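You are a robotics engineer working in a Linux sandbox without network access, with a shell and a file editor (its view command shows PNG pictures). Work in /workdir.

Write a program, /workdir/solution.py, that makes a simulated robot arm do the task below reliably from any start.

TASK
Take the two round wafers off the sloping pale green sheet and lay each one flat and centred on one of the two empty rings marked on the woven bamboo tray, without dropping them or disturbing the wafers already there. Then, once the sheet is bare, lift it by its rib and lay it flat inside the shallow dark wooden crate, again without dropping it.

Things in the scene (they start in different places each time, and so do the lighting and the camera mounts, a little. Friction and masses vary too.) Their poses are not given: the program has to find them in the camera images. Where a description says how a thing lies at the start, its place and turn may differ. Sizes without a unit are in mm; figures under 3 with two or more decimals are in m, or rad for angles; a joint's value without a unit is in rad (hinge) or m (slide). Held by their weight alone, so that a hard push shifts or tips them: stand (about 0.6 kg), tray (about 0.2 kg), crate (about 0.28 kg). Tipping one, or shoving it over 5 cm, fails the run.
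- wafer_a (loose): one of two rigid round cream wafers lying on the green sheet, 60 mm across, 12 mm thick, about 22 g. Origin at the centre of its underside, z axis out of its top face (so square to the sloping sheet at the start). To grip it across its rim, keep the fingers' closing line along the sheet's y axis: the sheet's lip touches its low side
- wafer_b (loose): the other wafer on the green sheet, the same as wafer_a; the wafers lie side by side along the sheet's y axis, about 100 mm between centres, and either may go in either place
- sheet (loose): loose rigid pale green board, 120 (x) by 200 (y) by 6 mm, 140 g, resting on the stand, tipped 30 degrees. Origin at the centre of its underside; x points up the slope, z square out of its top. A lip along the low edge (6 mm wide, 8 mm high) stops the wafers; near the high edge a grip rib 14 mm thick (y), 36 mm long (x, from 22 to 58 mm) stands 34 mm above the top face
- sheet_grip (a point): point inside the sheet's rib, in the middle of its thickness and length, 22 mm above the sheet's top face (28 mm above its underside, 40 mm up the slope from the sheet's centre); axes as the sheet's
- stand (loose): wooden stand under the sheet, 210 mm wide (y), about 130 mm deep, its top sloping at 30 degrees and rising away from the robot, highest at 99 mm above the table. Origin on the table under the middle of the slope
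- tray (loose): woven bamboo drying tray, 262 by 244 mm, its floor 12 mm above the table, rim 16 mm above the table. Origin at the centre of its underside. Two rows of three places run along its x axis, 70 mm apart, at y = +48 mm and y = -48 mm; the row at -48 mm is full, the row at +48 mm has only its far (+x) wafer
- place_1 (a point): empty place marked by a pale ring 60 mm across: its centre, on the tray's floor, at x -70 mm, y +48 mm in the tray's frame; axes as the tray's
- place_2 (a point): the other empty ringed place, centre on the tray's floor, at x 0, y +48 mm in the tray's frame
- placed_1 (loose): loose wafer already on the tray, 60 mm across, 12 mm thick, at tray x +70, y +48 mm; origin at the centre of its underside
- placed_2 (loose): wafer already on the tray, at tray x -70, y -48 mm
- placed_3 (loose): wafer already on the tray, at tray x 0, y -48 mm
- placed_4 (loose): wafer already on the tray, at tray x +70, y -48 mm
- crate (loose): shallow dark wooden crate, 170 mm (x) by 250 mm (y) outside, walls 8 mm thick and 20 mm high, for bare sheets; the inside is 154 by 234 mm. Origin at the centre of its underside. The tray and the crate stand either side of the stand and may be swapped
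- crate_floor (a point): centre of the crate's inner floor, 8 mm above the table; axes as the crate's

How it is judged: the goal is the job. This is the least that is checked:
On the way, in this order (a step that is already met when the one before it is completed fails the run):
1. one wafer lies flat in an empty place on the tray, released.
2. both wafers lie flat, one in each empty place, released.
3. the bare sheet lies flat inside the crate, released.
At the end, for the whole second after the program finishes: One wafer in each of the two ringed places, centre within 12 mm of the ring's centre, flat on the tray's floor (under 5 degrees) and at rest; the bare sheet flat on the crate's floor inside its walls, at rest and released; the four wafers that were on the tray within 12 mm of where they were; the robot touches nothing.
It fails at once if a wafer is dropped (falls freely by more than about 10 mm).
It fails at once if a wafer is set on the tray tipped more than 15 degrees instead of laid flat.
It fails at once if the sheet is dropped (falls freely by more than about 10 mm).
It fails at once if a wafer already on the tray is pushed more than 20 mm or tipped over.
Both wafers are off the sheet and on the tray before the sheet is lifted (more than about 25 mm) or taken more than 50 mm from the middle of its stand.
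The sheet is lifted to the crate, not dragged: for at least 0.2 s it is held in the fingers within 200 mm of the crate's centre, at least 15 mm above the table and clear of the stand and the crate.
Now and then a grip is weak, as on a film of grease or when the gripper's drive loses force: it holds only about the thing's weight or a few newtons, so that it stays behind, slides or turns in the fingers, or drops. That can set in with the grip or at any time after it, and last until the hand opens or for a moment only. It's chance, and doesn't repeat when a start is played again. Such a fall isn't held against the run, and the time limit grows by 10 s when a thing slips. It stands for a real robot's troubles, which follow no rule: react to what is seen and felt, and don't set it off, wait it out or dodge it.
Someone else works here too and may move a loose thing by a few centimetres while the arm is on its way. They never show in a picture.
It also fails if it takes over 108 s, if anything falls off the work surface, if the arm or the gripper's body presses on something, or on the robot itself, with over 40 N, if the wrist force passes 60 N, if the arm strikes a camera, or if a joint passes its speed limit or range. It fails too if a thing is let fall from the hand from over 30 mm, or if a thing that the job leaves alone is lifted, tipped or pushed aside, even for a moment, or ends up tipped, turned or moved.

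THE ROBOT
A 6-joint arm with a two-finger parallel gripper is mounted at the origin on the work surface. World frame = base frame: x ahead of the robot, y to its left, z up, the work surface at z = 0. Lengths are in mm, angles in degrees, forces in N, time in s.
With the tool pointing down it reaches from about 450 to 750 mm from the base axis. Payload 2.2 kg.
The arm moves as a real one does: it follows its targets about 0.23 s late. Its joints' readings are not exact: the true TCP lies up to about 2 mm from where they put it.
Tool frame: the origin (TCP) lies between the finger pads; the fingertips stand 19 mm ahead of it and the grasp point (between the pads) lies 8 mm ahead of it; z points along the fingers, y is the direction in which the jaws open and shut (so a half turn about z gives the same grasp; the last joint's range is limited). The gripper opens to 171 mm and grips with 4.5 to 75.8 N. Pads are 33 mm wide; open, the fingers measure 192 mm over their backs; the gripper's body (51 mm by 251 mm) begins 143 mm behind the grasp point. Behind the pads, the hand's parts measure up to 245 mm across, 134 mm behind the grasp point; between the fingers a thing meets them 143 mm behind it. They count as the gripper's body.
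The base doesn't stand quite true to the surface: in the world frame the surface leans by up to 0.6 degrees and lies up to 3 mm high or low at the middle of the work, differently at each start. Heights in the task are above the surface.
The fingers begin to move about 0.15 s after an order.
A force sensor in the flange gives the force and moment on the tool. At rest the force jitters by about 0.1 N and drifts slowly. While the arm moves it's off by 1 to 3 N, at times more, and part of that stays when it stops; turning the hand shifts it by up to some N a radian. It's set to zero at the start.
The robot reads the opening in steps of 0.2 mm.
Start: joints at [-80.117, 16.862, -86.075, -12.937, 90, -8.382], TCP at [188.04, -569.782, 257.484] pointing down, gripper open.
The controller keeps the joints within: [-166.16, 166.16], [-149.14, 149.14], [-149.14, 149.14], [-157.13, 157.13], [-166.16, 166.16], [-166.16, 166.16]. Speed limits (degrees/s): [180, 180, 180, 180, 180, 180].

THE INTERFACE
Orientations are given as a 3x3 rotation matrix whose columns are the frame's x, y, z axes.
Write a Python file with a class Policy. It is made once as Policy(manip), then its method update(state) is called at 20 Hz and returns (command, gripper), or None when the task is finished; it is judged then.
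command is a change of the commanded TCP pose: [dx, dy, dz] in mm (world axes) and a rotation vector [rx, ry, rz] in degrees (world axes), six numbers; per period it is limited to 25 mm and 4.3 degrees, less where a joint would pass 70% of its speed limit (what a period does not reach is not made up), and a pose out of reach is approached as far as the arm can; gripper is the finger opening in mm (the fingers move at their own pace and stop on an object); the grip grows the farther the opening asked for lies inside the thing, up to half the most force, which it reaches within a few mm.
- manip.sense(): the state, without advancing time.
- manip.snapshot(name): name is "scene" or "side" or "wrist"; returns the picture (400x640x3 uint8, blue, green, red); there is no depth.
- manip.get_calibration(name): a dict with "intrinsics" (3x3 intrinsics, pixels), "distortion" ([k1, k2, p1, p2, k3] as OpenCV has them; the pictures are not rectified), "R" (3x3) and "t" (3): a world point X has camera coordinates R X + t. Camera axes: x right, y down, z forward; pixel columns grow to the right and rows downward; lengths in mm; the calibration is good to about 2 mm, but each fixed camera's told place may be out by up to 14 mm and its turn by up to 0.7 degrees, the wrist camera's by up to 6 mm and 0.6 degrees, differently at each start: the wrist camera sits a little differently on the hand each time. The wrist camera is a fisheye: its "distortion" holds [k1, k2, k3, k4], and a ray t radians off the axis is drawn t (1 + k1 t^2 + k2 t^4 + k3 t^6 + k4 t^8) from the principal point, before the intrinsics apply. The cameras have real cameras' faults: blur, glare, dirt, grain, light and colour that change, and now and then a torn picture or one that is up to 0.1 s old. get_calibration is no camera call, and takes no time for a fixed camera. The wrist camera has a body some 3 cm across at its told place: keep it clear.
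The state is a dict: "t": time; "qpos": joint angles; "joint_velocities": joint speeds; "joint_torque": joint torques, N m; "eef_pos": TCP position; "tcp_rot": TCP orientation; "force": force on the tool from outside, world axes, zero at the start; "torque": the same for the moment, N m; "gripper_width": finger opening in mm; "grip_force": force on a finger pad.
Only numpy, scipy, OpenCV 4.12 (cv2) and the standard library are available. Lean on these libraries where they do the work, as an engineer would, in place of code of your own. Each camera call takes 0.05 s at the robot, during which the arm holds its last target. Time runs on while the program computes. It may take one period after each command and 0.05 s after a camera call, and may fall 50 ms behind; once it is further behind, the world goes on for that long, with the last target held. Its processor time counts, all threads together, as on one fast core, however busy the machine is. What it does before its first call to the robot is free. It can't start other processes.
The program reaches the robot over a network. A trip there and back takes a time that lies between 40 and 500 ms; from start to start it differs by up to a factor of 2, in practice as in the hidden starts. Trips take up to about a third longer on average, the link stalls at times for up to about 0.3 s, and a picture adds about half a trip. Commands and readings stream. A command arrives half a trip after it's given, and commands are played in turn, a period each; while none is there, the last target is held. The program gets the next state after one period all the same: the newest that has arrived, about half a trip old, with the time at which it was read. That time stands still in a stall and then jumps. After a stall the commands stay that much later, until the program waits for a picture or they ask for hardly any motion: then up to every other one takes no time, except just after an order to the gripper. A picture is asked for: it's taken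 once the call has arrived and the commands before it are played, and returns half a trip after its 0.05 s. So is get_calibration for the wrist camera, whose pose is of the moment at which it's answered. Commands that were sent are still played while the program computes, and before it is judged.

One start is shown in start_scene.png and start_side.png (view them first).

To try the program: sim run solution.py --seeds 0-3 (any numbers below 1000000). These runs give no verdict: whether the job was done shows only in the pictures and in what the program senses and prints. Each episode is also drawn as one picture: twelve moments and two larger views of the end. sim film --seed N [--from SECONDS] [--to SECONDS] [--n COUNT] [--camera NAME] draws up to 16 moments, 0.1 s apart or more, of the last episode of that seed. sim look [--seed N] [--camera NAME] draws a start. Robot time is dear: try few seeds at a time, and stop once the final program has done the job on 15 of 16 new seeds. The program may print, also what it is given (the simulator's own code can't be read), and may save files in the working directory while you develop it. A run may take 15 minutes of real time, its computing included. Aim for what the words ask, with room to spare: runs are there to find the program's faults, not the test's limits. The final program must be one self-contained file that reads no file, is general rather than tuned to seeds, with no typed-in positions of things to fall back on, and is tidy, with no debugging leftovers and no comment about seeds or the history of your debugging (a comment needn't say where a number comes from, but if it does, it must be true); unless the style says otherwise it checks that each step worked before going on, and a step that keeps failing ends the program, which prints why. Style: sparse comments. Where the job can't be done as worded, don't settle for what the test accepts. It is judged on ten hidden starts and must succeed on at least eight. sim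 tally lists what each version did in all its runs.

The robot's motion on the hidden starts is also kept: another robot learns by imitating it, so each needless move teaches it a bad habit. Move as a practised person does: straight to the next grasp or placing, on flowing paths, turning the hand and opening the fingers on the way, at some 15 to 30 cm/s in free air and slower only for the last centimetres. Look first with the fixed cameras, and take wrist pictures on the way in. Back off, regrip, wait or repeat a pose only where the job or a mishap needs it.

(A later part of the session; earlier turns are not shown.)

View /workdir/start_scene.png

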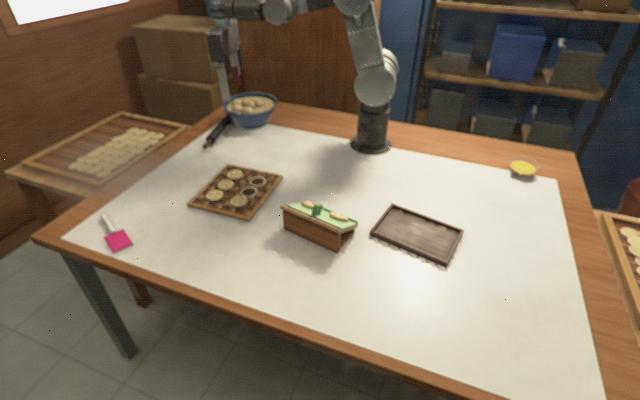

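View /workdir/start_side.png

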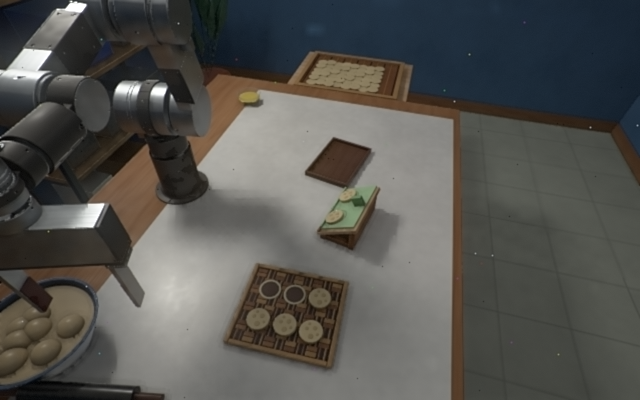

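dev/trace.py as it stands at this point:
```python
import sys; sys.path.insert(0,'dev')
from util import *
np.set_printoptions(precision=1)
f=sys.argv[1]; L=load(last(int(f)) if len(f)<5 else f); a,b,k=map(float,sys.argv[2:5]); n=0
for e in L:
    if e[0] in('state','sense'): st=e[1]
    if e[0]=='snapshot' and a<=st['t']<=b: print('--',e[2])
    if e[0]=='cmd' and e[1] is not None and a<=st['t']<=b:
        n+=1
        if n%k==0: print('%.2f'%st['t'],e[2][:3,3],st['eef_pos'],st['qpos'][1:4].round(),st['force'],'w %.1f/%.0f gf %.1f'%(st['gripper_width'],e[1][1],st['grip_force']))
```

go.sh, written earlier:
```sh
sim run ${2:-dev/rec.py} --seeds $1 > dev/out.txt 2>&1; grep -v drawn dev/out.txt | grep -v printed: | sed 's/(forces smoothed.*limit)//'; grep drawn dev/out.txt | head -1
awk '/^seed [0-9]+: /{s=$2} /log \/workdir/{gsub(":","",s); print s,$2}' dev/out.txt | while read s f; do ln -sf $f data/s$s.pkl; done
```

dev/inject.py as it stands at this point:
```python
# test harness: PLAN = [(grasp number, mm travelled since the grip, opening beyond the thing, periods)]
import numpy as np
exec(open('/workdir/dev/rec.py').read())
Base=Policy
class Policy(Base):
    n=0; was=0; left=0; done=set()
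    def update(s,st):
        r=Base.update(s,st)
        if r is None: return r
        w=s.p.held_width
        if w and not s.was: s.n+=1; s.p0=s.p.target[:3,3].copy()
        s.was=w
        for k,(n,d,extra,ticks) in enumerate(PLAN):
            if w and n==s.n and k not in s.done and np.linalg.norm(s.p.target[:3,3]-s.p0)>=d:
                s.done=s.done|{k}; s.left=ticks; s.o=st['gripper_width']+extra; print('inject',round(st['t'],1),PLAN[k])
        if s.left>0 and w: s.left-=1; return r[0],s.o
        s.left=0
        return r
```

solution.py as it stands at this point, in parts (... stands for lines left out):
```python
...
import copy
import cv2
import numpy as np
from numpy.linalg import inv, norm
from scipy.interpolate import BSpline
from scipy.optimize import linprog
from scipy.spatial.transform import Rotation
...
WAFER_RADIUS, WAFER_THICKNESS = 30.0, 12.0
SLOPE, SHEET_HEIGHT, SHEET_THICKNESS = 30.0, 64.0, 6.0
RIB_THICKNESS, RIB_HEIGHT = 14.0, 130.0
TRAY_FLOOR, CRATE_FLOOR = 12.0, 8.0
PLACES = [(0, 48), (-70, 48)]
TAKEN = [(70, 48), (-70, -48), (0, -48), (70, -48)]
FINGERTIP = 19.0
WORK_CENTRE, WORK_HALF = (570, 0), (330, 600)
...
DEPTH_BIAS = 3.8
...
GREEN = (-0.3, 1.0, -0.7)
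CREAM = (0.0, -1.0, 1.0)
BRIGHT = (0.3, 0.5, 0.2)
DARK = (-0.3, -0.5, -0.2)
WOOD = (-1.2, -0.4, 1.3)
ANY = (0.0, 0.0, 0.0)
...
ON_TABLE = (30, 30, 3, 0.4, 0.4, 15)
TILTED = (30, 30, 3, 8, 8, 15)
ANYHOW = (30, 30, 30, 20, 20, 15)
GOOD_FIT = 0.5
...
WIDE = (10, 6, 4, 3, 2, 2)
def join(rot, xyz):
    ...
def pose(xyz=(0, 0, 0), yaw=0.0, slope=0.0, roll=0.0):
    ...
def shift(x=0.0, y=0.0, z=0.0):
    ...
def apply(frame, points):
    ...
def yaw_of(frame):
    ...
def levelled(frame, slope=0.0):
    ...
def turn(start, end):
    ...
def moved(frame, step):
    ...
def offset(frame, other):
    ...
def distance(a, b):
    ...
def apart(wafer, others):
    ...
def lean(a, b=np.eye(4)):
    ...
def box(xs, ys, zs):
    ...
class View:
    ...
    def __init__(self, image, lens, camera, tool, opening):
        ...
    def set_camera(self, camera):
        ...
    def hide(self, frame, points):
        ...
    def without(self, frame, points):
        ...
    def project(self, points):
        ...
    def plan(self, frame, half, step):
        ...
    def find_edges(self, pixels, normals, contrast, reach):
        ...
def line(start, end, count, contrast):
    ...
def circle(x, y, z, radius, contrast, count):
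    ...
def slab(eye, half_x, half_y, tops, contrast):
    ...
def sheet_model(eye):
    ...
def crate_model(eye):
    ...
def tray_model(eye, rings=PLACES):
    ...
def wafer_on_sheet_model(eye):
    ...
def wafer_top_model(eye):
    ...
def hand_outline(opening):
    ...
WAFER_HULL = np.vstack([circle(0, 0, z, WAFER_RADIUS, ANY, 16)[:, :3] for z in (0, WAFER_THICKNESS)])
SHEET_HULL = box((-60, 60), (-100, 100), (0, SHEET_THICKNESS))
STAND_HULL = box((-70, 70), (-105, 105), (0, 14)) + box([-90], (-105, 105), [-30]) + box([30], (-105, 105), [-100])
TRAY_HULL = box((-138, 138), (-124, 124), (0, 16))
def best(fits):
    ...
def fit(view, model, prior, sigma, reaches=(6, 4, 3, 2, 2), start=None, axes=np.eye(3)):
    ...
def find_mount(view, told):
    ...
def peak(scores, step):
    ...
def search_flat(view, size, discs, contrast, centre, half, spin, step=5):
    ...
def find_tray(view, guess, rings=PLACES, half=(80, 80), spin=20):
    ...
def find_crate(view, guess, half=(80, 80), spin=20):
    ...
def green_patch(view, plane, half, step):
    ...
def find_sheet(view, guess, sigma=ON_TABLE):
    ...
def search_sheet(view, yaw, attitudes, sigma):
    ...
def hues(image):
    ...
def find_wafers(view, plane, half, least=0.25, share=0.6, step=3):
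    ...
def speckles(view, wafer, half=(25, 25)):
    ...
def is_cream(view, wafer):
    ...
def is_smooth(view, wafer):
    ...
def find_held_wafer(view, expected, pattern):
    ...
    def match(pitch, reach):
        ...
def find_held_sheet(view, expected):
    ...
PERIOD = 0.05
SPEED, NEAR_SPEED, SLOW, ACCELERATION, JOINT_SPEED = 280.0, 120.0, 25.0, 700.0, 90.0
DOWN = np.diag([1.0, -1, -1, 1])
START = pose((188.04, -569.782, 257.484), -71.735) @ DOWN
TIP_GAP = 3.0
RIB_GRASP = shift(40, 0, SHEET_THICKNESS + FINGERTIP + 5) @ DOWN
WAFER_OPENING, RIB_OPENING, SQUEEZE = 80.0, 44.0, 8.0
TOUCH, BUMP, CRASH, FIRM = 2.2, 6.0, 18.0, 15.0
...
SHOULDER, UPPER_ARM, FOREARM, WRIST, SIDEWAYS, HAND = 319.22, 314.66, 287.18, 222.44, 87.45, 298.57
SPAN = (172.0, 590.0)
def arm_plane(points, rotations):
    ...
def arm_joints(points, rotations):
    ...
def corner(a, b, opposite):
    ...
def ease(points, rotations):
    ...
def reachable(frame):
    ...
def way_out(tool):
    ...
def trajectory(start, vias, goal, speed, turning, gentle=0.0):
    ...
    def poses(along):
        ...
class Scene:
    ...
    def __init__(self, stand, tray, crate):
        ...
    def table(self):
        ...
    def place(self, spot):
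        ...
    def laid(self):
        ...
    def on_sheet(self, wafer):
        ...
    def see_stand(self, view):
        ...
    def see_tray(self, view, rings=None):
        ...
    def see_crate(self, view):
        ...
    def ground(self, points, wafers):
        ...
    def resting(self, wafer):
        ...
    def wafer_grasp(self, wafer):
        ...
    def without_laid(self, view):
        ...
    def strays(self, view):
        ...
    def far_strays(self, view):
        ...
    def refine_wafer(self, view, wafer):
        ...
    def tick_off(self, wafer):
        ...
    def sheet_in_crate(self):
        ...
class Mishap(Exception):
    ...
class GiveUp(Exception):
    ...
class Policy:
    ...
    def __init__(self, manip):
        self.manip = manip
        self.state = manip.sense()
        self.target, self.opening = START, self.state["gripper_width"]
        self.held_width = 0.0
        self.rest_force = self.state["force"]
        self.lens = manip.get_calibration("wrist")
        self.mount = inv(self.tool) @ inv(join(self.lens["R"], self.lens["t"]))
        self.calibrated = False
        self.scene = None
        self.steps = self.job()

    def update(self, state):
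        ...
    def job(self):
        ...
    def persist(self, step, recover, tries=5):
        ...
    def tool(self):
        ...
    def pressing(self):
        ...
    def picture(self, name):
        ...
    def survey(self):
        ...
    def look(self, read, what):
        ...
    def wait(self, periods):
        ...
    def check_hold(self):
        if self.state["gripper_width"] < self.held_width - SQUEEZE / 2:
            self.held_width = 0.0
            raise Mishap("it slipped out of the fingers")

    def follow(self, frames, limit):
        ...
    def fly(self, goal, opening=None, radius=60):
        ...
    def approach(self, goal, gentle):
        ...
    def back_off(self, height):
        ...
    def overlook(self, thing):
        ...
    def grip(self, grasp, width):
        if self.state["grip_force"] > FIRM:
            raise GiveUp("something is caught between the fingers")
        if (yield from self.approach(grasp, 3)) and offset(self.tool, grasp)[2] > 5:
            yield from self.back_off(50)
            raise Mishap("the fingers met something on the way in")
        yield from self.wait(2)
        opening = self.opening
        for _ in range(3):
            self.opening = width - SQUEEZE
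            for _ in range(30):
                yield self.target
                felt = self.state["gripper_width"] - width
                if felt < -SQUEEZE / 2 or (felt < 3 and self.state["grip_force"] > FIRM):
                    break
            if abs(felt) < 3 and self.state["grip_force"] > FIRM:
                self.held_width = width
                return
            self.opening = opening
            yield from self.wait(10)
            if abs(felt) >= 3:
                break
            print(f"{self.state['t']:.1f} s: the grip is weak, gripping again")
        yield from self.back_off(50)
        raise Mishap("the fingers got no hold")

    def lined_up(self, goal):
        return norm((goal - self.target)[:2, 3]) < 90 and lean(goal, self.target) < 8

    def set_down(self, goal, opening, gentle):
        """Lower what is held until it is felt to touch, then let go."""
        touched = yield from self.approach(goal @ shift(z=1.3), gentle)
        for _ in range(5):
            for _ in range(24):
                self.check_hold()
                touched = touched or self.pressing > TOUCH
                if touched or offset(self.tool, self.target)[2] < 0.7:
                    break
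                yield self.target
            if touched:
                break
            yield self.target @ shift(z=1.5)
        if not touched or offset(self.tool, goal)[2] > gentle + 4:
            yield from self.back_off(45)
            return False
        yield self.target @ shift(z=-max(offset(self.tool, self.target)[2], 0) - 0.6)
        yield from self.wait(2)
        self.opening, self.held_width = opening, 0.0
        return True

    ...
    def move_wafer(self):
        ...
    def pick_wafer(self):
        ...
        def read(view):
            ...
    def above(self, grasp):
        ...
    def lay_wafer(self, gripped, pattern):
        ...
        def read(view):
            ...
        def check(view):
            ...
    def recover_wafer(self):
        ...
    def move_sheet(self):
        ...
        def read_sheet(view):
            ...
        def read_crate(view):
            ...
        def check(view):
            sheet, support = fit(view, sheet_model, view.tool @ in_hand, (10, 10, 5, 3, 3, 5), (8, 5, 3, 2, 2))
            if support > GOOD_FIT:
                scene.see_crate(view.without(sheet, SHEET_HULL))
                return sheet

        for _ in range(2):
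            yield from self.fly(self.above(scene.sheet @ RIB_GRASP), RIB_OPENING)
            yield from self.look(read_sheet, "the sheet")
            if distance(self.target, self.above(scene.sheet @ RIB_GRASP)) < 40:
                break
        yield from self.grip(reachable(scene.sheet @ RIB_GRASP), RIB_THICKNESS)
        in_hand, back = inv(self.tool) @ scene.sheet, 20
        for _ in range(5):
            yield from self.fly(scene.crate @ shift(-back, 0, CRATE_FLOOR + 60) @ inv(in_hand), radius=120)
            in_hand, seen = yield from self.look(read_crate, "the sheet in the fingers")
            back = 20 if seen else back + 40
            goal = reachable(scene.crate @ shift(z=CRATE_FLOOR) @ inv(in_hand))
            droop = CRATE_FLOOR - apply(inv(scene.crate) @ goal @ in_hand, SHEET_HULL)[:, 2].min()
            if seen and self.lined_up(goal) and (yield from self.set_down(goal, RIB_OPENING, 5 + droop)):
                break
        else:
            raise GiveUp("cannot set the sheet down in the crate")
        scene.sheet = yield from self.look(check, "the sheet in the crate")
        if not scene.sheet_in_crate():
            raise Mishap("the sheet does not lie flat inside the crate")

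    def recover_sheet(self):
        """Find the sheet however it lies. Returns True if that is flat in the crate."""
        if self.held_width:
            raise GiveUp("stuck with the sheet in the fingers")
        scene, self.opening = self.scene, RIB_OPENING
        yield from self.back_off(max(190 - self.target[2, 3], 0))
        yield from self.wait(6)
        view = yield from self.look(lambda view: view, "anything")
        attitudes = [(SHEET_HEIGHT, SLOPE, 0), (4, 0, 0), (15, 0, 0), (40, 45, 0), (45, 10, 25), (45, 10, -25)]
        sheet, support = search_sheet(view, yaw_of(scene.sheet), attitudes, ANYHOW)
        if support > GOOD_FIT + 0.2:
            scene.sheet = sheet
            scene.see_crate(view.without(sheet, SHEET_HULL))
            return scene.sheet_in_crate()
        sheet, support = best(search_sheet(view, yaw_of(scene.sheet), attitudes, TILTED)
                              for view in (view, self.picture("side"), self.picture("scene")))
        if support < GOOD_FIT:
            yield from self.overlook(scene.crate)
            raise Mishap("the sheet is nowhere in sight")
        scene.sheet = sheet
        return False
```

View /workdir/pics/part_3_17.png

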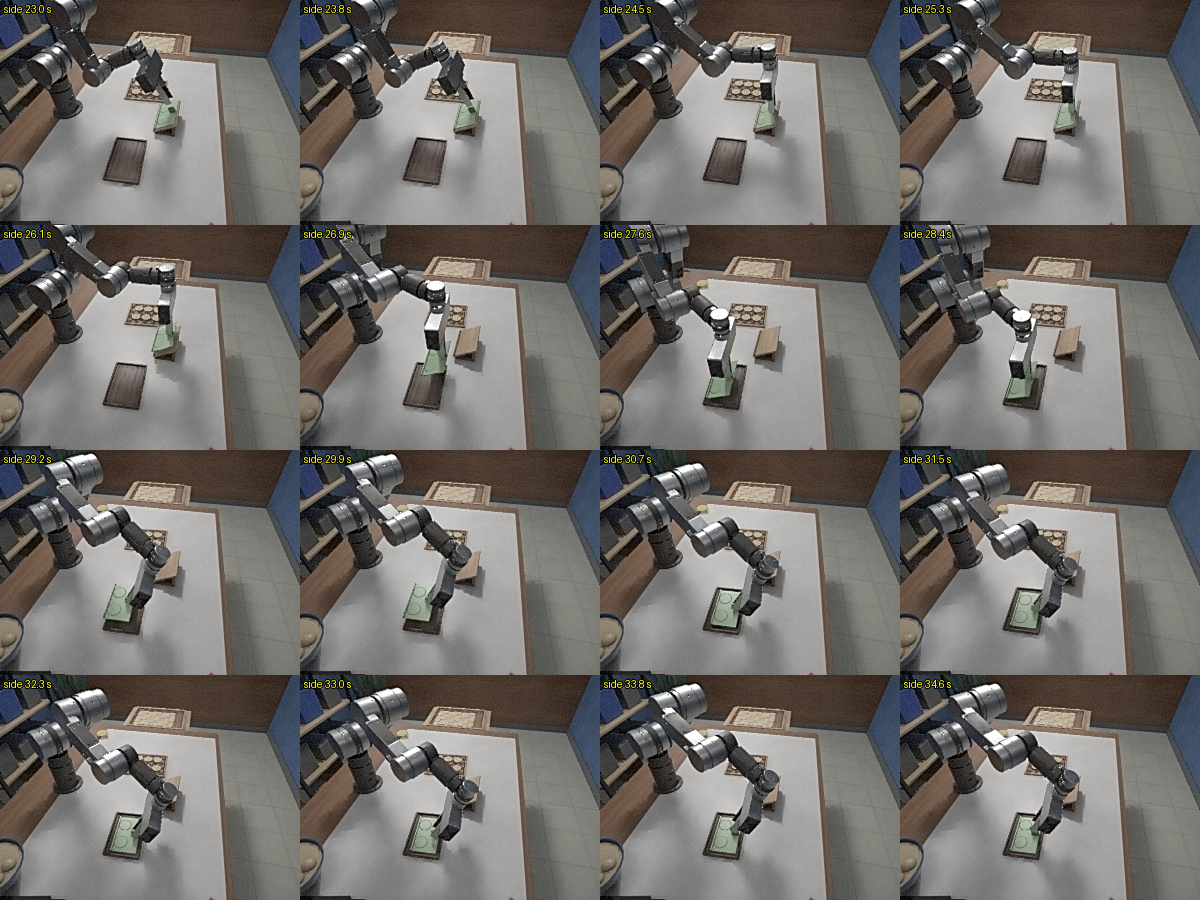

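```bash
cd /workdir && cp solution.py dev/before_hinge.txt && python3 - <<'E'
s=open('solution.py').read()
def rep(a,b):
    global s
    assert s.count(a)==1,a
    s=s.replace(a,b)
rep('''            back = 20 if seen else back + 40
''','''            back = 20 if seen else back + 40
            if seen:
                yield from self.hinge_flat(in_hand)
''')
rep('''    def recover_sheet(self):''','''    def hinge_flat(self, in_hand):
        """If the sheet has swung down, land its low edge first, so that it levels out however weak the grip."""
        sag = np.degrees(np.arcsin((self.target @ in_hand)[2, 0]))
        if sag < 7:
            return
        print(f"{self.state['t']:.1f} s: the sheet has swung in the fingers")
        edge = self.scene.crate @ shift(-60, 0, CRATE_FLOOR + 5)
        slopes = sag * (1 + np.cos(np.linspace(0, np.pi, int(sag) + 6))) / 2
        frames = [reachable(edge @ pose(slope=slope) @ shift(60) @ inv(in_hand)) for slope in slopes]
        if self.lined_up(frames[0]) and not (yield from self.approach(frames[0], 3)):
            yield from self.follow(frames, BUMP)

    def recover_sheet(self):''')
open('solution.py','w').write(s)
E
(echo 'PLAN=[(3,60,-0.05,900)]'; cat dev/inject.py; echo 'S.RIB_GRASP=S.shift(62,0,6+19+24)@S.DOWN') > dev/inj_f.py; bash dev/go.sh 18 dev/inj_f.py; python3 dev/trace.py data/s18.pkl 24 50 5;  sim film --seed 18 --from 25 --to 35 --n 16 --camera side
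```

```text
seed 18: ran (32.26 s, 0.47 s of it while the program computed)
  peaks : {'wrist_N': 6.02, 'joint_speed': 0.47}; upsets: ['crate was moved 35 mm at 26.7 s']
    log /workdir/data/run_1799222553.90_07f2.pkl
    inject 25.7 (3, 60, -0.05, 900)
    done: both wafers are in their rings and the sheet is in the crate
1 run
seed 18 drawn, picture: /workdir/pics/film_26_18.png
24.23 [666.3 -36.6 144.4] [657.8 -33.2 178.1] [  34. -117.  -91.] [ 1.2 -2.8  1.2] w 44.0/44 gf 0.0
24.48 [667.  -36.8 141.8] [663.4 -35.4 152.5] [  40. -115.  -94.] [ 0.1 -2.9 -0.2] w 44.0/44 gf 0.0
24.74 [667.  -36.8 141.8] [666.5 -36.5 143.8] [  42. -115.  -96.] [ 1.5 -2.8  0.3] w 44.0/6 gf 0.0
24.98 [667.  -36.8 141.8] [667.1 -36.7 142.6] [  42. -114.  -96.] [ 1.9 -2.6  0.3] w 38.0/6 gf 0.0
25.23 [666.9 -36.7 142.4] [667.1 -36.6 142.2] [  42. -114.  -96.] [ 0.6 -1.5  1.3] w 13.5/6 gf 37.9
25.48 [656.2 -45.9 161.7] [667.1 -36.7 142.2] [  42. -114.  -96.] [-0.4 -1.1  2.6] w 13.5/6 gf 37.9
25.73 [ 625.4 -100.2  169. ] [664.6 -37.5 145.2] [  41. -115.  -95.] [ 2.9 -0.9 -3.1] w 13.5/6 gf 37.9
25.98 [ 592.8 -162.1  169. ] [648.2 -60.7 164.3] [  36. -119.  -94.] [ 1.5  0.1 -1.6] w 13.5/6 gf 37.9
26.23 [ 560.2 -223.9  169. ] [ 617.9 -116.8  167.8] [  29. -121.  -85.] [ 2.  -1.1 -1.2] w 13.9/6 gf 14.8
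26.48 [ 527.6 -285.8  168.4] [ 585.7 -178.3  167.5] [  23. -118.  -67.] [ 0.5 -1.6 -2.5] w 13.9/6 gf 14.8
26.73 [ 504.3 -330.1  139.8] [ 553.5 -239.6  167.7] [  21. -109.  -47.] [ 1.2 -3.4 -1.2] w 13.9/6 gf 14.8
26.99 [ 502.9 -332.8  117.7] [ 521.4 -301.7  163.8] [  23. -100.  -35.] [ 0.8 -2.4 -0.2] w 13.9/6 gf 14.8
27.23 [ 502.9 -332.8  117.3] [ 504.8 -327.1  133.1] [  26. -100.  -36.] [ 0.1 -3.4 -2.9] w 13.9/6 gf 14.8
-- wrist
27.77 [ 512.5 -332.7  115.4] [ 503.2 -332.6  118. ] [  28. -100.  -39.] [ 0.6 -2.7 -0.6] w 13.9/6 gf 14.8
27.99 [ 540.3 -332.6  105.4] [ 503.7 -332.9  116.7] [  29. -100.  -39.] [ 0.6 -2.3 -1.9] w 13.9/6 gf 14.8
28.26 [ 556.5 -332.6   81.5] [ 521.6 -333.1  112.8] [ 31. -96. -37.] [ 0.  -3.1 -1.7] w 13.9/6 gf 14.8
28.51 [ 557.5 -332.6   62.4] [ 545.5 -333.    99.5] [ 36. -91. -36.] [ 1.  -1.8 -1.4] w 13.9/6 gf 14.8
28.75 [ 557.4 -332.6   56.7] [ 555. -332.   75.] [ 40. -89. -38.] [ 0.9 -3.5 -1.1] w 13.9/6 gf 14.8
29.01 [ 557.4 -332.6   56.5] [ 557.6 -333.1   62.3] [ 42. -89. -39.] [ 0.5 -2.4 -1.8] w 13.9/6 gf 14.8
29.26 [ 557.4 -332.6   56.5] [ 557.8 -333.1   57.9] [ 43. -89. -40.] [ 0.2 -2.3 -0.2] w 13.9/6 gf 14.8
29.52 [ 557.5 -332.6   58.5] [ 558.1 -333.4   57.9] [ 43. -89. -40.] [-0.2 -1.9  3.8] w 13.9/44 gf 14.8
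-- wrist
30.05 [ 557.5 -332.6   58.9] [ 556.9 -332.1   57.4] [ 43. -89. -40.] [ 1.4 -3.1 -0.1] w 36.9/44 gf 0.0
30.29 [ 557.5 -332.6   82.5] [ 557.  -332.1   57.8] [ 43. -89. -40.] [ 0.9 -2.7  0.2] w 44.0/44 gf 0.0
30.52 [ 557.5 -332.6  115.9] [ 556.5 -331.9   62.4] [ 42. -89. -39.] [-0.2 -3.1 -1.9] w 44.0/44 gf 0.0
picture: /workdir/pics/part_4_18.png
```

```bash
cd /workdir && sed -i "s/s.o=st\['gripper_width'\]+extra/s.o=13.97/" dev/inj_f.py; bash dev/go.sh 18 dev/inj_f.py; python3 dev/trace.py data/s18.pkl 25.5 50 5;  sim film --seed 18 --from 26 --to 34 --n 16 --camera side
```

```text
seed 18: ran (50.8 s, 0.82 s of it while the program computed)
  peaks : {'wrist_N': 5.83, 'joint_speed': 0.47}; upsets: ['crate was moved 35 mm at 26.7 s']
    log /workdir/data/run_1799222599.90_4ed9.pkl
    inject 25.7 (3, 60, -0.05, 900)
    27.7 s: the sheet has swung in the fingers
    stopped: cannot set the sheet down in the crate
1 run
seed 18 drawn, picture: /workdir/pics/film_27_18.png
25.73 [631.8 -87.2 168.9] [665.7 -36.4 143. ] [  42. -115.  -96.] [ 3.2 -1.1 -2.1] w 13.5/6 gf 37.9
25.98 [ 599.2 -149.1  169. ] [653.1 -51.7 161.9] [  37. -118.  -95.] [ 1.7  0.2 -1.4] w 13.5/6 gf 37.9
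26.23 [ 566.8 -211.   169. ] [ 624.1 -104.   167.5] [  31. -121.  -88.] [ 1.5 -0.8 -0.9] w 13.9/6 gf 0.8
26.48 [ 534.2 -273.   168.9] [ 592.3 -165.3  167.7] [  24. -119.  -71.] [ 0.8 -1.5 -2. ] w 14.1/6 gf 6.2
26.73 [ 506.3 -326.4  149. ] [ 560.  -226.9  167.6] [  21. -111.  -51.] [ 0.8 -3.3 -1.3] w 14.1/6 gf 4.0
26.99 [ 502.9 -332.8  119. ] [ 527.3 -290.2  166.9] [  22. -101.  -36.] [ 0.9 -1.7 -0.6] w 14.1/6 gf 4.1
27.23 [ 502.9 -332.8  117.3] [ 506.9 -324.3  139.8] [  26. -100.  -36.] [ 2.7 -1.8 -0.9] w 14.1/6 gf 2.2
-- wrist
27.84 [ 506.1 -334.3  119.5] [ 503.2 -332.7  118. ] [  28. -100.  -39.] [ 1.7 -2.3  0.9] w 13.9/6 gf 0.5
28.09 [ 513.7 -337.8  124.5] [ 503.  -332.8  117.4] [  29. -100.  -39.] [ 1.2 -2.   0.6] w 13.9/6 gf 0.5
28.34 [ 514.7 -338.   124.6] [ 508.7 -336.8  121.7] [ 29. -98. -38.] [ 0.4 -1.7  0.8] w 13.9/6 gf 0.0
28.59 [ 519.3 -337.4  120.8] [ 513.3 -337.9  124.2] [ 29. -97. -36.] [ 0.4 -2.1 -0.7] w 13.9/6 gf 0.0
28.85 [ 527.9 -336.4  112.8] [ 515.7 -337.8  123.4] [ 30. -96. -35.] [-0.2 -2.5  0.3] w 13.9/6 gf 0.0
29.09 [ 538.1 -335.1  101.2] [ 521.5 -337.1  118.4] [ 32. -91. -31.] [ 0.1 -2.7  0.8] w 13.9/6 gf 0.0
29.33 [ 547.6 -334.    87.6] [ 530.3 -336.   109.5] [ 37. -83. -23.] [-0.2 -2.7  2.2] w 13.9/6 gf 0.0
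29.59 [ 554.7 -333.1   74.5] [ 540.8 -334.6   96.5] [ 43. -71. -13.] [-0.3 -1.7  1.2] w 13.9/6 gf 0.0
29.82 [ 558.9 -332.6   64.7] [ 549.3 -333.4   83.2] [ 51. -58.  -1.] [-0.8 -2.8  0.6] w 13.9/6 gf 0.0
30.09 [ 560.5 -332.4   60.2] [ 556.3 -332.3   69.2] [ 60. -42.  11.] [-0.3 -3.2  0.5] w 13.9/6 gf 0.0
30.33 [ 560.7 -332.4   56.8] [ 558.8 -331.2   59.1] [ 66. -32.  18.] [-0.3 -2.1  0.7] w 13.9/6 gf 0.0
30.59 [ 559.9 -332.5   54. ] [ 560.9 -332.4   60. ] [ 66. -31.  19.] [-0.2 -3.3  1.7] w 13.9/6 gf 0.0
30.85 [ 559.9 -332.5   54. ] [ 560.2 -332.5   55.8] [ 67. -31.  18.] [-0.1 -2.8  1.7] w 13.9/6 gf 0.0
31.08 [ 559.1 -332.6   52.7] [ 560.1 -332.5   54.4] [ 67. -31.  18.] [-0.1 -3.3  1.2] w 13.9/6 gf 0.0
31.34 [ 559.1 -332.6   52.7] [ 559.9 -332.5   53.4] [ 67. -31.  18.] [ 0.1 -3.8  1.8] w 13.9/6 gf 0.0
31.59 [ 557.6 -332.8   50.2] [ 559.3 -332.3   52.4] [ 67. -32.  18.] [ 0.3 -2.5  2. ] w 13.9/6 gf 0.0
31.81 [ 557.6 -332.8   50.2] [ 558.4 -332.6   51.3] [ 66. -32.  17.] [-0.5 -2.7  0.8] w 13.9/6 gf 0.0
32.10 [ 556.8 -333.    48.9] [ 557.7 -332.9   50.4] [ 66. -33.  17.] [-0.4 -2.3  1.5] w 13.9/6 gf 0.0
32.34 [ 556.8 -333.    48.9] [ 557.5 -332.9   49.8] [ 66. -33.  17.] [ 0.1 -2.   1.8] w 13.9/6 gf 0.0
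32.59 [ 556.  -333.1   56.9] [ 556.9 -333.    49. ] [ 66. -33.  16.] [-0.4 -2.1  0.9] w 13.9/6 gf 0.0
32.84 [ 556.  -333.1   88.5] [ 556.  -332.9   48.5] [ 66. -34.  16.] [-0.1 -1.8  0.5] w 13.9/6 gf 0.0
33.09 [ 556.5 -333.    94.3] [ 555.9 -333.1   68.3] [ 64. -33.  18.] [-0.1 -2.6  0.5] w 13.9/6 gf 0.0
33.33 [ 548.4 -333.9  114.8] [ 557.  -333.7   89.8] [ 63. -31.  21.] [-0.4 -3.   1.6] w 13.9/6 gf 0.0
33.58 [ 540.5 -334.9  115. ] [ 555.6 -332.9   99.2] [ 62. -31.  22.] [ 0.1 -2.1 -0.6] w 13.9/6 gf 0.0
-- wrist
34.10 [ 540.3 -334.9  115. ] [ 541.  -334.8  114.5] [ 60. -32.  24.] [-0.2 -3.1  1.5] w 13.9/6 gf 0.0
34.43 [ 526.5 -336.6  115. ] [ 540.5 -334.8  114.9] [ 60. -32.  24.] [ 0.  -3.2  1.9] w 13.9/6 gf 0.0
34.68 [ 501.8 -339.5  114.9] [ 537.6 -334.9  114.5] [ 59. -33.  23.] [ 0.9 -2.5  0.9] w 13.9/6 gf 0.0
34.93 [ 500.8 -339.6  114.8] [ 517.  -337.8  115.1] [ 55. -41.  20.] [-0.1 -3.1  1.1] w 13.9/6 gf 0.0
-- wrist
35.55 [ 505.8 -339.   112.9] [ 501.  -339.5  114.7] [ 52. -47.  18.] [ 0.6 -3.2  1.6] w 13.9/6 gf 0.0
35.82 [ 531.6 -335.7  101.7] [ 501.3 -339.8  114.9] [ 52. -47.  18.] [-0.1 -2.7  1.1] w 13.9/6 gf 0.0
36.07 [ 556.3 -332.6   85.2] [ 515.8 -338.8  109.6] [ 55. -42.  19.] [-0.5 -2.7  1.8] w 13.9/6 gf 0.0
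36.29 [ 562.5 -331.9   65.6] [ 538.1 -335.9   98. ] [ 60. -35.  21.] [-0.2 -2.1  2. ] w 13.9/6 gf 0.0
36.54 [ 561.1 -332.1   58.8] [ 557.1 -332.3   78.6] [ 64. -31.  20.] [ 0.1 -1.8  1.3] w 13.9/6 gf 0.0
36.77 [ 559.7 -332.3   53.7] [ 560.9 -332.1   65.5] [ 66. -31.  19.] [-0.8 -3.3  1.5] w 13.9/6 gf 0.0
37.06 [ 559.6 -332.3   53.5] [ 560.9 -332.1   57.9] [ 67. -31.  19.] [ 0.3 -2.7  1.2] w 13.9/6 gf 0.0
37.31 [ 559.6 -332.3   53.5] [ 560.1 -332.    54.4] [ 67. -31.  18.] [ 0.3 -2.3  2. ] w 13.9/6 gf 0.0
37.56 [ 558.8 -332.5   52.3] [ 559.9 -332.3   53.8] [ 67. -31.  18.] [-0.4 -2.6  2.1] w 13.9/6 gf 0.0
37.81 [ 558.1 -332.6   51. ] [ 558.9 -332.2   51.9] [ 67. -31.  18.] [-0.4 -2.9  1.4] w 13.9/6 gf 0.0
38.06 [ 557.3 -332.7   49.7] [ 559.  -332.5   52.3] [ 67. -32.  18.] [-0.6 -2.1  1.4] w 13.9/6 gf 0.0
38.31 [ 556.5 -332.8   48.4] [ 557.3 -332.5   49.9] [ 66. -33.  17.] [ 0.1 -2.6  1. ] w 13.9/6 gf 0.0
38.55 [ 556.5 -332.8   48.4] [ 557.4 -332.7   49.9] [ 66. -33.  17.] [ 0.2 -2.8  0.9] w 13.9/6 gf 0.0
38.80 [ 555.7 -332.9   48.9] [ 556.5 -332.7   48.6] [ 66. -33.  16.] [ 0.4 -2.8  1.3] w 13.9/6 gf 0.0
39.06 [ 555.7 -332.9   77.7] [ 556.4 -332.9   48.2] [ 66. -34.  16.] [ 0.8 -3.1  1.2] w 13.9/6 gf 0.0
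39.32 [ 555.7 -332.9   92.2] [ 554.6 -332.1   55.4] [ 65. -34.  17.] [-1.1 -3.1 -0.9] w 13.9/6 gf 0.1
39.53 [ 557.5 -332.6  107.6] [ 557.3 -333.9   82.7] [ 63. -32.  20.] [ 0.9 -2.1  2.1] w 13.9/6 gf 0.0
39.81 [ 540.6 -334.6  114.6] [ 555.2 -332.6   91.9] [ 63. -31.  21.] [ 0.1 -3.3 -0.2] w 13.9/6 gf 0.0
40.04 [ 540.3 -334.6  114.6] [ 552.9 -333.6  111.8] [ 61. -31.  23.] [ 1.9 -2.7  3.1] w 13.9/6 gf 0.0
-- wrist
40.67 [ 548.5 -333.6  109.7] [ 540.4 -334.5  114.4] [ 60. -32.  24.] [ 0.2 -2.   0.5] w 13.9/6 gf 0.0
40.92 [ 565.3 -331.6   86.8] [ 540.8 -334.8  114.5] [ 60. -32.  24.] [-0.2 -2.4  0.4] w 13.9/6 gf 0.0
41.17 [ 563.4 -332.    66.9] [ 554.9 -332.9  103.7] [ 62. -31.  22.] [ 0.2 -3.3  0.2] w 13.9/6 gf 0.0
41.42 [ 561.7 -332.3   60.3] [ 562.9 -331.3   79.4] [ 64. -31.  20.] [ 0.5 -2.3  1.1] w 13.9/6 gf 0.0
41.67 [ 560.2 -332.5   55.1] [ 563.  -331.6   65.9] [ 66. -31.  19.] [-0.  -2.9  0.8] w 13.9/6 gf 0.0
41.93 [ 560.1 -332.5   54.9] [ 561.6 -332.3   59. ] [ 66. -31.  18.] [-0.1 -2.2  1. ] w 13.9/6 gf 0.0
42.18 [ 560.1 -332.5   54.9] [ 560.5 -332.5   55.7] [ 67. -31.  18.] [-0.5 -2.8  1.3] w 13.9/6 gf 0.0
42.42 [ 559.4 -332.6   53.6] [ 560.3 -332.6   55.2] [ 67. -31.  18.] [-0.1 -2.9  1.1] w 13.9/6 gf 0.0
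42.64 [ 558.6 -332.8   52.3] [ 559.8 -332.5   53.7] [ 67. -31.  18.] [ 0.2 -2.9  1.2] w 13.9/6 gf 0.0
42.92 [ 557.8 -332.9   51.1] [ 559.5 -332.7   53.6] [ 66. -32.  18.] [-0.3 -2.6  1.5] w 13.9/6 gf 0.0
43.15 [ 557.  -333.    49.8] [ 557.9 -332.7   51.4] [ 66. -33.  17.] [-0.5 -3.   0.9] w 13.9/6 gf 0.0
43.42 [ 557.  -333.    49.8] [ 558.  -333.    51.1] [ 66. -33.  17.] [ 0.3 -3.4  1.6] w 13.9/6 gf 0.0
43.67 [ 556.3 -333.1   50.2] [ 557.1 -333.    49.9] [ 66. -33.  16.] [ 0.5 -2.9  1.2] w 13.9/6 gf 0.0
43.93 [ 556.3 -333.1   79. ] [ 556.8 -333.1   49.3] [ 66. -34.  16.] [ 0.1 -2.6  0.8] w 13.9/6 gf 0.0
44.17 [ 556.3 -333.1   93.5] [ 555.9 -332.9   50. ] [ 66. -34.  16.] [ 0.1 -3.   0.8] w 13.9/6 gf 0.0
44.42 [ 558.  -332.7  109. ] [ 557.  -333.6   75.1] [ 64. -33.  19.] [-0.3 -3.   1.3] w 13.9/6 gf 0.0
44.67 [ 541.2 -334.7  116. ] [ 556.5 -333.3   91.3] [ 63. -31.  21.] [-0.5 -2.6  0.4] w 13.9/6 gf 0.0
44.92 [ 540.9 -334.8  116. ] [ 555.6 -332.9  105.3] [ 62. -31.  22.] [ 0.5 -2.   0.8] w 13.9/6 gf 0.0
-- wrist
45.51 [ 549.6 -333.4  111.7] [ 541.2 -334.6  115.8] [ 60. -32.  24.] [ 0.6 -2.7  0.7] w 13.9/6 gf 0.0
45.79 [ 572.3 -329.8   93.5] [ 542.1 -335.1  115.7] [ 60. -32.  24.] [-0.5 -2.7  0.7] w 13.9/6 gf 0.0
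46.02 [ 576.  -329.3   71.7] [ 558.  -332.1  106.1] [ 62. -31.  22.] [-0.2 -2.9  1. ] w 13.9/6 gf 0.0
46.29 [ 574.6 -329.6   64.5] [ 573.  -329.    84.7] [ 64. -30.  19.] [ 0.3 -2.6  0.8] w 13.9/6 gf 0.0
46.54 [ 573.1 -329.8   58.4] [ 575.  -329.5   71. ] [ 66. -30.  18.] [-0.1 -2.5  1.1] w 13.9/6 gf 0.0
46.77 [ 571.9 -330.    54.1] [ 574.7 -329.3   64.6] [ 66. -30.  17.] [ 0.6 -2.8  1.2] w 13.9/6 gf 0.0
47.04 [ 571.9 -330.    54.1] [ 573.2 -329.8   57.7] [ 67. -30.  17.] [ 0.3 -2.2  1.3] w 13.9/6 gf 0.0
47.28 [ 571.9 -330.    54.1] [ 572.2 -330.    54.8] [ 67. -31.  17.] [-0.5 -2.7  1.2] w 13.9/6 gf 0.0
47.53 [ 571.2 -330.2   52.8] [ 572.1 -330.1   54.4] [ 67. -31.  17.] [-0.4 -2.9  1.1] w 13.9/6 gf 0.0
47.77 [ 569.7 -330.5   50.2] [ 570.7 -329.8   51.8] [ 67. -31.  16.] [-0.1 -2.   0.5] w 13.9/6 gf 0.0
48.03 [ 569.7 -330.5   50.2] [ 571.3 -330.3   52.8] [ 67. -31.  16.] [ 0.3 -3.3  1.6] w 13.9/6 gf 0.0
48.27 [ 568.9 -330.6   48.9] [ 569.6 -330.3   50.3] [ 67. -32.  16.] [-0.1 -2.6  0.6] w 13.9/6 gf 0.0
48.54 [ 568.9 -330.6   48.9] [ 569.7 -330.5   50.2] [ 67. -32.  15.] [ 0.1 -2.6  1. ] w 13.9/6 gf 0.0
48.79 [ 568.2 -330.7   49.4] [ 568.9 -330.6   49. ] [ 66. -33.  15.] [-0.2 -3.1  1.5] w 13.9/6 gf 0.0
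49.02 [ 568.2 -330.7   78.1] [ 568.9 -330.7   48.7] [ 66. -33.  15.] [ 0.7 -3.1  1.6] w 13.9/6 gf 0.0
49.28 [ 568.2 -330.7   92.6] [ 567. -330.   55.] [ 66. -33.  16.] [-0.8 -2.6 -1.4] w 13.9/6 gf 0.0
picture: /workdir/pics/part_5_18.png
```

View /workdir/pics/part_5_18.png

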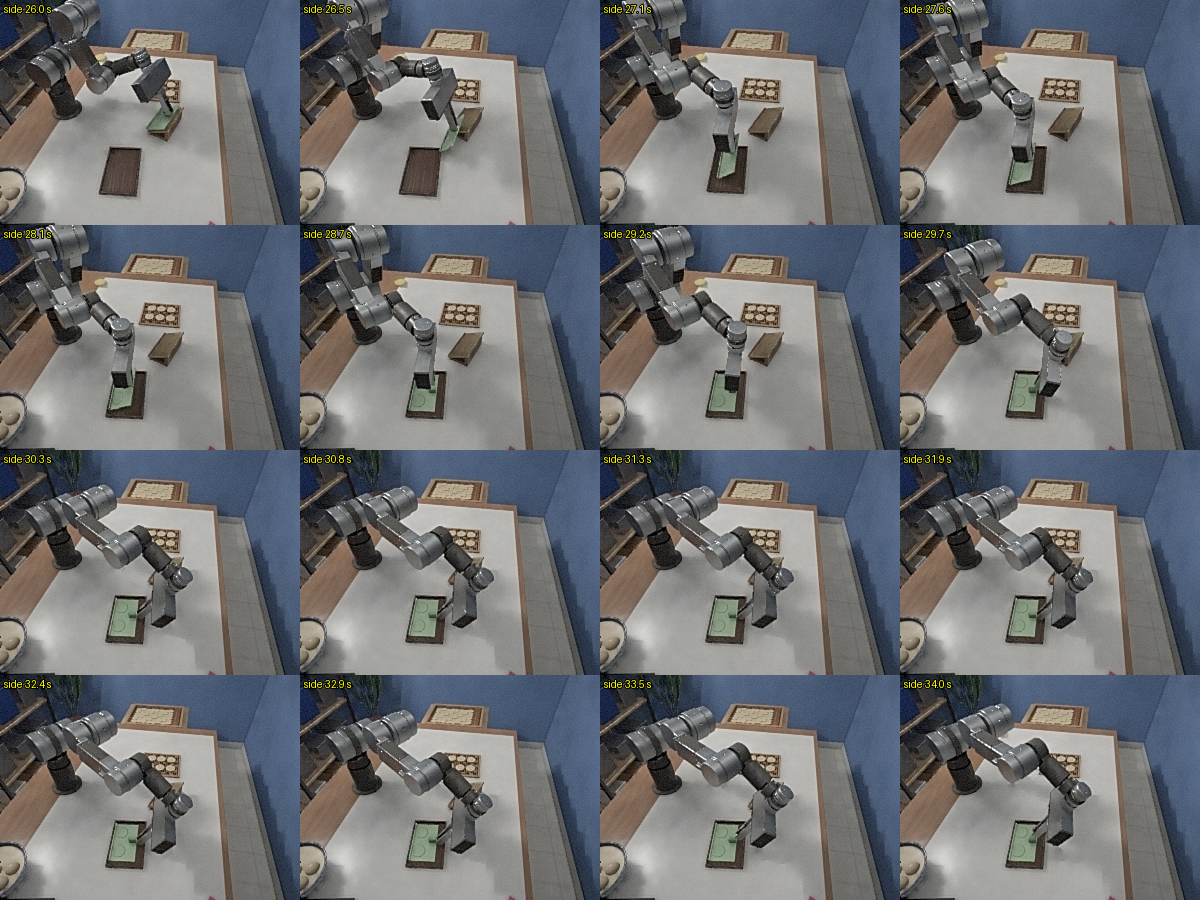

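```bash
cd /workdir && python3 - <<'E'
s=open('solution.py').read()
def rep(a,b):
    global s
    assert s.count(a)==1,a
    s=s.replace(a,b)
rep('''    def set_down(self, goal, opening, gentle):
        """Lower what is held until it is felt to touch, then let go."""
''','''    def set_down(self, goal, opening, gentle):
        """Lower what is held until it is felt to touch, then let go.

        In a weak grip it slides up unfelt, so it is also let go once two looks have each put it below the floor.
        """
''')
rep('''        if not touched or offset(self.tool, goal)[2] > gentle + 4:
''','''        self.unfelt += not touched
        if (not touched and self.unfelt < 2) or offset(self.tool, goal)[2] > gentle + 4:
''')
rep('''                self.held_width = width
''','''                self.held_width, self.unfelt = width, 0
''')
rep('''        self.held_width = 0.0
        self.rest_force''','''        self.held_width, self.unfelt = 0.0, 0
        self.rest_force''')
open('solution.py','w').write(s)
s=open('dev/inj_f.py').read()
s=s.replace('13.97','13.95').replace('6+19+24','6+19+20').replace("        if s.left>0 and w:","        s.z=getattr(s,'z',0)+1 if s.left>0 and st['grip_force']<.05 else 0\n        if s.z>4: s.left=0\n        if s.left>0 and w:")
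open('dev/inj_f.py','w').write(s)
E
bash dev/go.sh 18 dev/inj_f.py; python3 dev/trace.py data/s18.pkl 25.5 40 5;  sim film --seed 18 --from 26 --to 34 --n 16 --camera side
```

```text
seed 18: ran (33.75 s, 0.47 s of it while the program computed)
  peaks : {'wrist_N': 9.15, 'joint_speed': 0.46}; upsets: ['crate was moved 35 mm at 26.0 s']
    log /workdir/data/run_1799222674.98_84f1.pkl
    inject 25.0 (3, 60, -0.05, 900)
    26.9 s: the sheet has swung in the fingers
    done: both wafers are in their rings and the sheet is in the crate
1 run
seed 18 drawn, picture: /workdir/pics/film_28_18.png
25.76 [ 535.5 -271.4  168.9] [ 592.8 -165.5  167.5] [  24. -119.  -71.] [ 1.7 -0.3 -1. ] w 14.1/6 gf 5.0
26.00 [ 506.7 -325.6  148.8] [ 561.5 -225.1  167.5] [  21. -111.  -51.] [ 1.4 -1.9 -0.9] w 14.1/6 gf 2.4
26.25 [ 502.9 -332.8  115.7] [ 529.6 -286.3  167.3] [  22. -102.  -37.] [ 1.1 -2.4 -0.1] w 13.9/6 gf 1.3
26.50 [ 502.9 -332.8  113.3] [ 508.6 -325.1  140. ] [  26. -100.  -36.] [ 0.5 -2.9  2.8] w 14.1/6 gf 6.5
-- wrist
27.12 [ 506.1 -334.4  115.5] [ 503.4 -332.8  114.2] [  29. -100.  -39.] [ 1.5 -1.9  0.3] w 13.9/6 gf 1.4
27.38 [ 513.5 -338.   120.7] [ 503.2 -332.9  113.4] [  29. -100.  -39.] [ 1.5 -1.5 -0.1] w 13.9/6 gf 1.4
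27.61 [ 514.5 -338.3  120.7] [ 508.9 -336.6  117.6] [ 30. -99. -38.] [ 1.4 -2.5 -0.9] w 13.9/6 gf 1.7
27.87 [ 519.  -337.7  116.8] [ 513.  -338.2  120.3] [ 30. -97. -37.] [ 0.3 -2.2 -0.5] w 13.9/6 gf 1.8
28.12 [ 527.2 -336.7  108.7] [ 515.4 -338.   119.5] [ 30. -96. -36.] [-0.4 -2.4 -0.8] w 13.9/6 gf 1.8
28.37 [ 537.  -335.4   97.1] [ 521.3 -337.4  114.6] [ 33. -91. -31.] [ 0.2 -1.8 -0.2] w 13.9/6 gf 1.8
28.61 [ 546.  -334.3   83.4] [ 529.7 -336.3  105.7] [ 37. -83. -24.] [-0.5 -1.8  0.4] w 13.9/6 gf 1.8
28.88 [ 552.6 -333.5   70.3] [ 540.1 -334.9   92. ] [ 44. -71. -13.] [-0.3 -2.7  0.9] w 14.1/6 gf 2.0
29.11 [ 556.5 -332.9   60.4] [ 548.1 -333.7   78.8] [ 51. -58.  -2.] [-0.1 -3.  -0.5] w 14.1/6 gf 2.2
29.36 [ 558.  -332.8   56. ] [ 554.2 -332.7   65.6] [ 59. -44.  10.] [ 1.2 -2.6  1.1] w 14.1/6 gf 2.3
29.62 [ 558.1 -332.7   52.6] [ 556.9 -331.7   55.1] [ 66. -32.  18.] [ 0.  -2.2 -0.4] w 14.1/6 gf 2.1
29.87 [ 557.3 -332.8   49.8] [ 558.2 -332.5   55.3] [ 67. -31.  19.] [-0.7 -2.6  0.6] w 13.9/6 gf 1.2
30.12 [ 557.3 -332.8   49.8] [ 557.7 -332.9   52. ] [ 67. -31.  18.] [-0.8 -2.1  3.3] w 13.9/6 gf 1.2
30.35 [ 557.3 -332.8   49.8] [ 558.  -333.1   50.8] [ 67. -31.  18.] [ 0.8 -2.5  3.6] w 13.9/6 gf 1.3
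30.62 [ 556.6 -332.9   48.5] [ 557.5 -333.    50.1] [ 67. -31.  18.] [ 0.8 -3.1  3.4] w 13.9/6 gf 1.3
30.88 [ 557.7 -332.8   50.3] [ 557.2 -332.9   49. ] [ 67. -31.  18.] [ 0.9 -3.9  4.5] w 13.9/6 gf 1.4
31.12 [ 557.7 -332.8   50.3] [ 556.1 -332.3   47.5] [ 67. -32.  18.] [-0.2 -3.6  0.1] w 13.9/44 gf 1.7
-- wrist
31.65 [ 557.7 -332.8   59.8] [ 557.6 -332.9   50.3] [ 67. -31.  18.] [ 0.2 -2.7  1.3] w 43.6/44 gf 0.0
31.88 [ 557.7 -332.8   98.8] [ 557.4 -332.6   50.6] [ 67. -31.  18.] [-0.6 -2.8  1.3] w 44.0/44 gf 0.0
32.15 [ 557.7 -332.8  110.3] [ 558.  -333.    71.2] [ 65. -31.  19.] [ 0.7 -2.2  0.9] w 44.0/44 gf 0.0
picture: /workdir/pics/part_6_18.png
```

View /workdir/pics/part_6_18.png

```bash
cd /workdir && sim tally | tail -4
```

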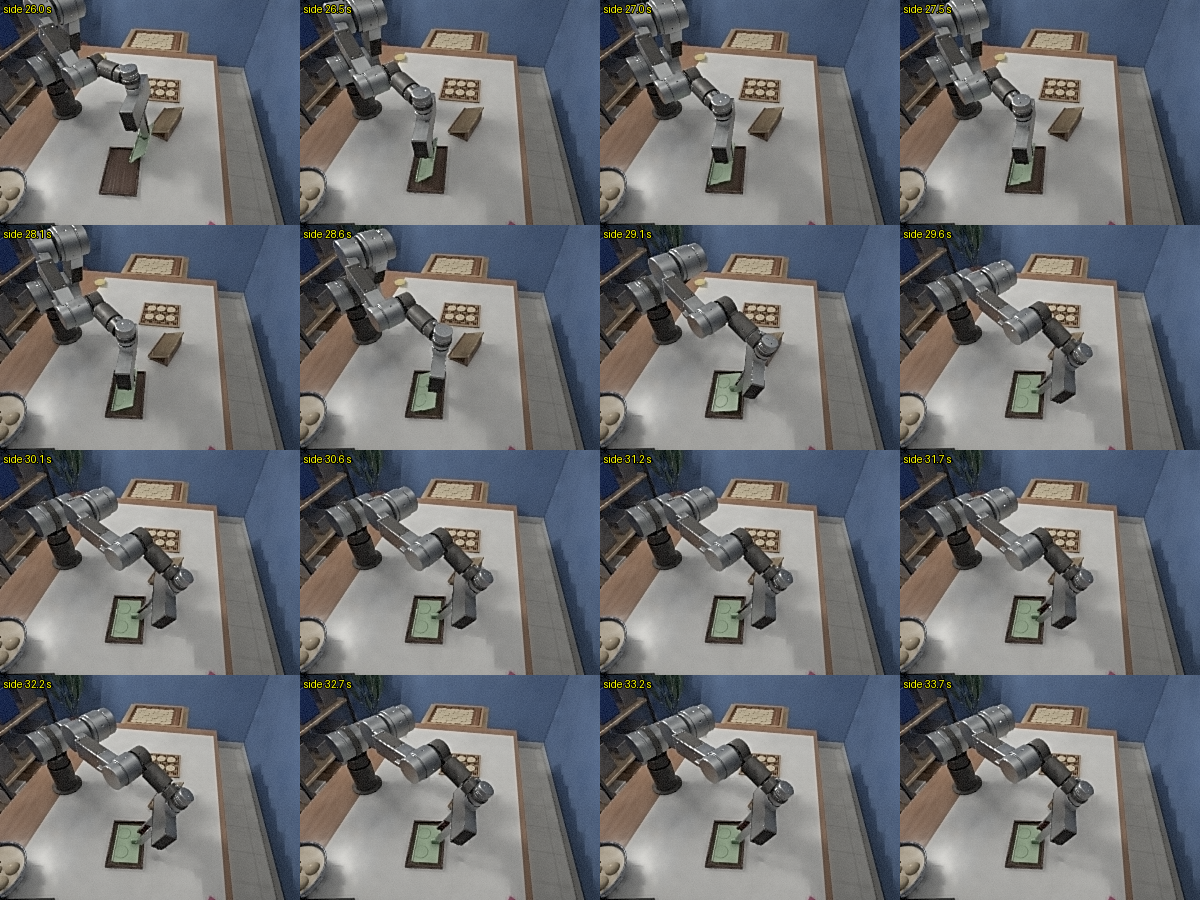

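```text
version 13, dev/inj_f.py: 1 runs, on seeds 18; peak wrist force 6 N, highest fall 0 mm, largest shift of a thing to be left alone 0 mm
version 14, dev/inj_f.py: 1 runs, on seeds 18; peak wrist force 6 N, highest fall 14 mm, largest shift of a thing to be left alone 0 mm
version 15, dev/inj_f.py: 1 runs, on seeds 18; peak wrist force 9 N, highest fall 0 mm, largest shift of a thing to be left alone 1 mm
The program as it stands hasn't run.
```

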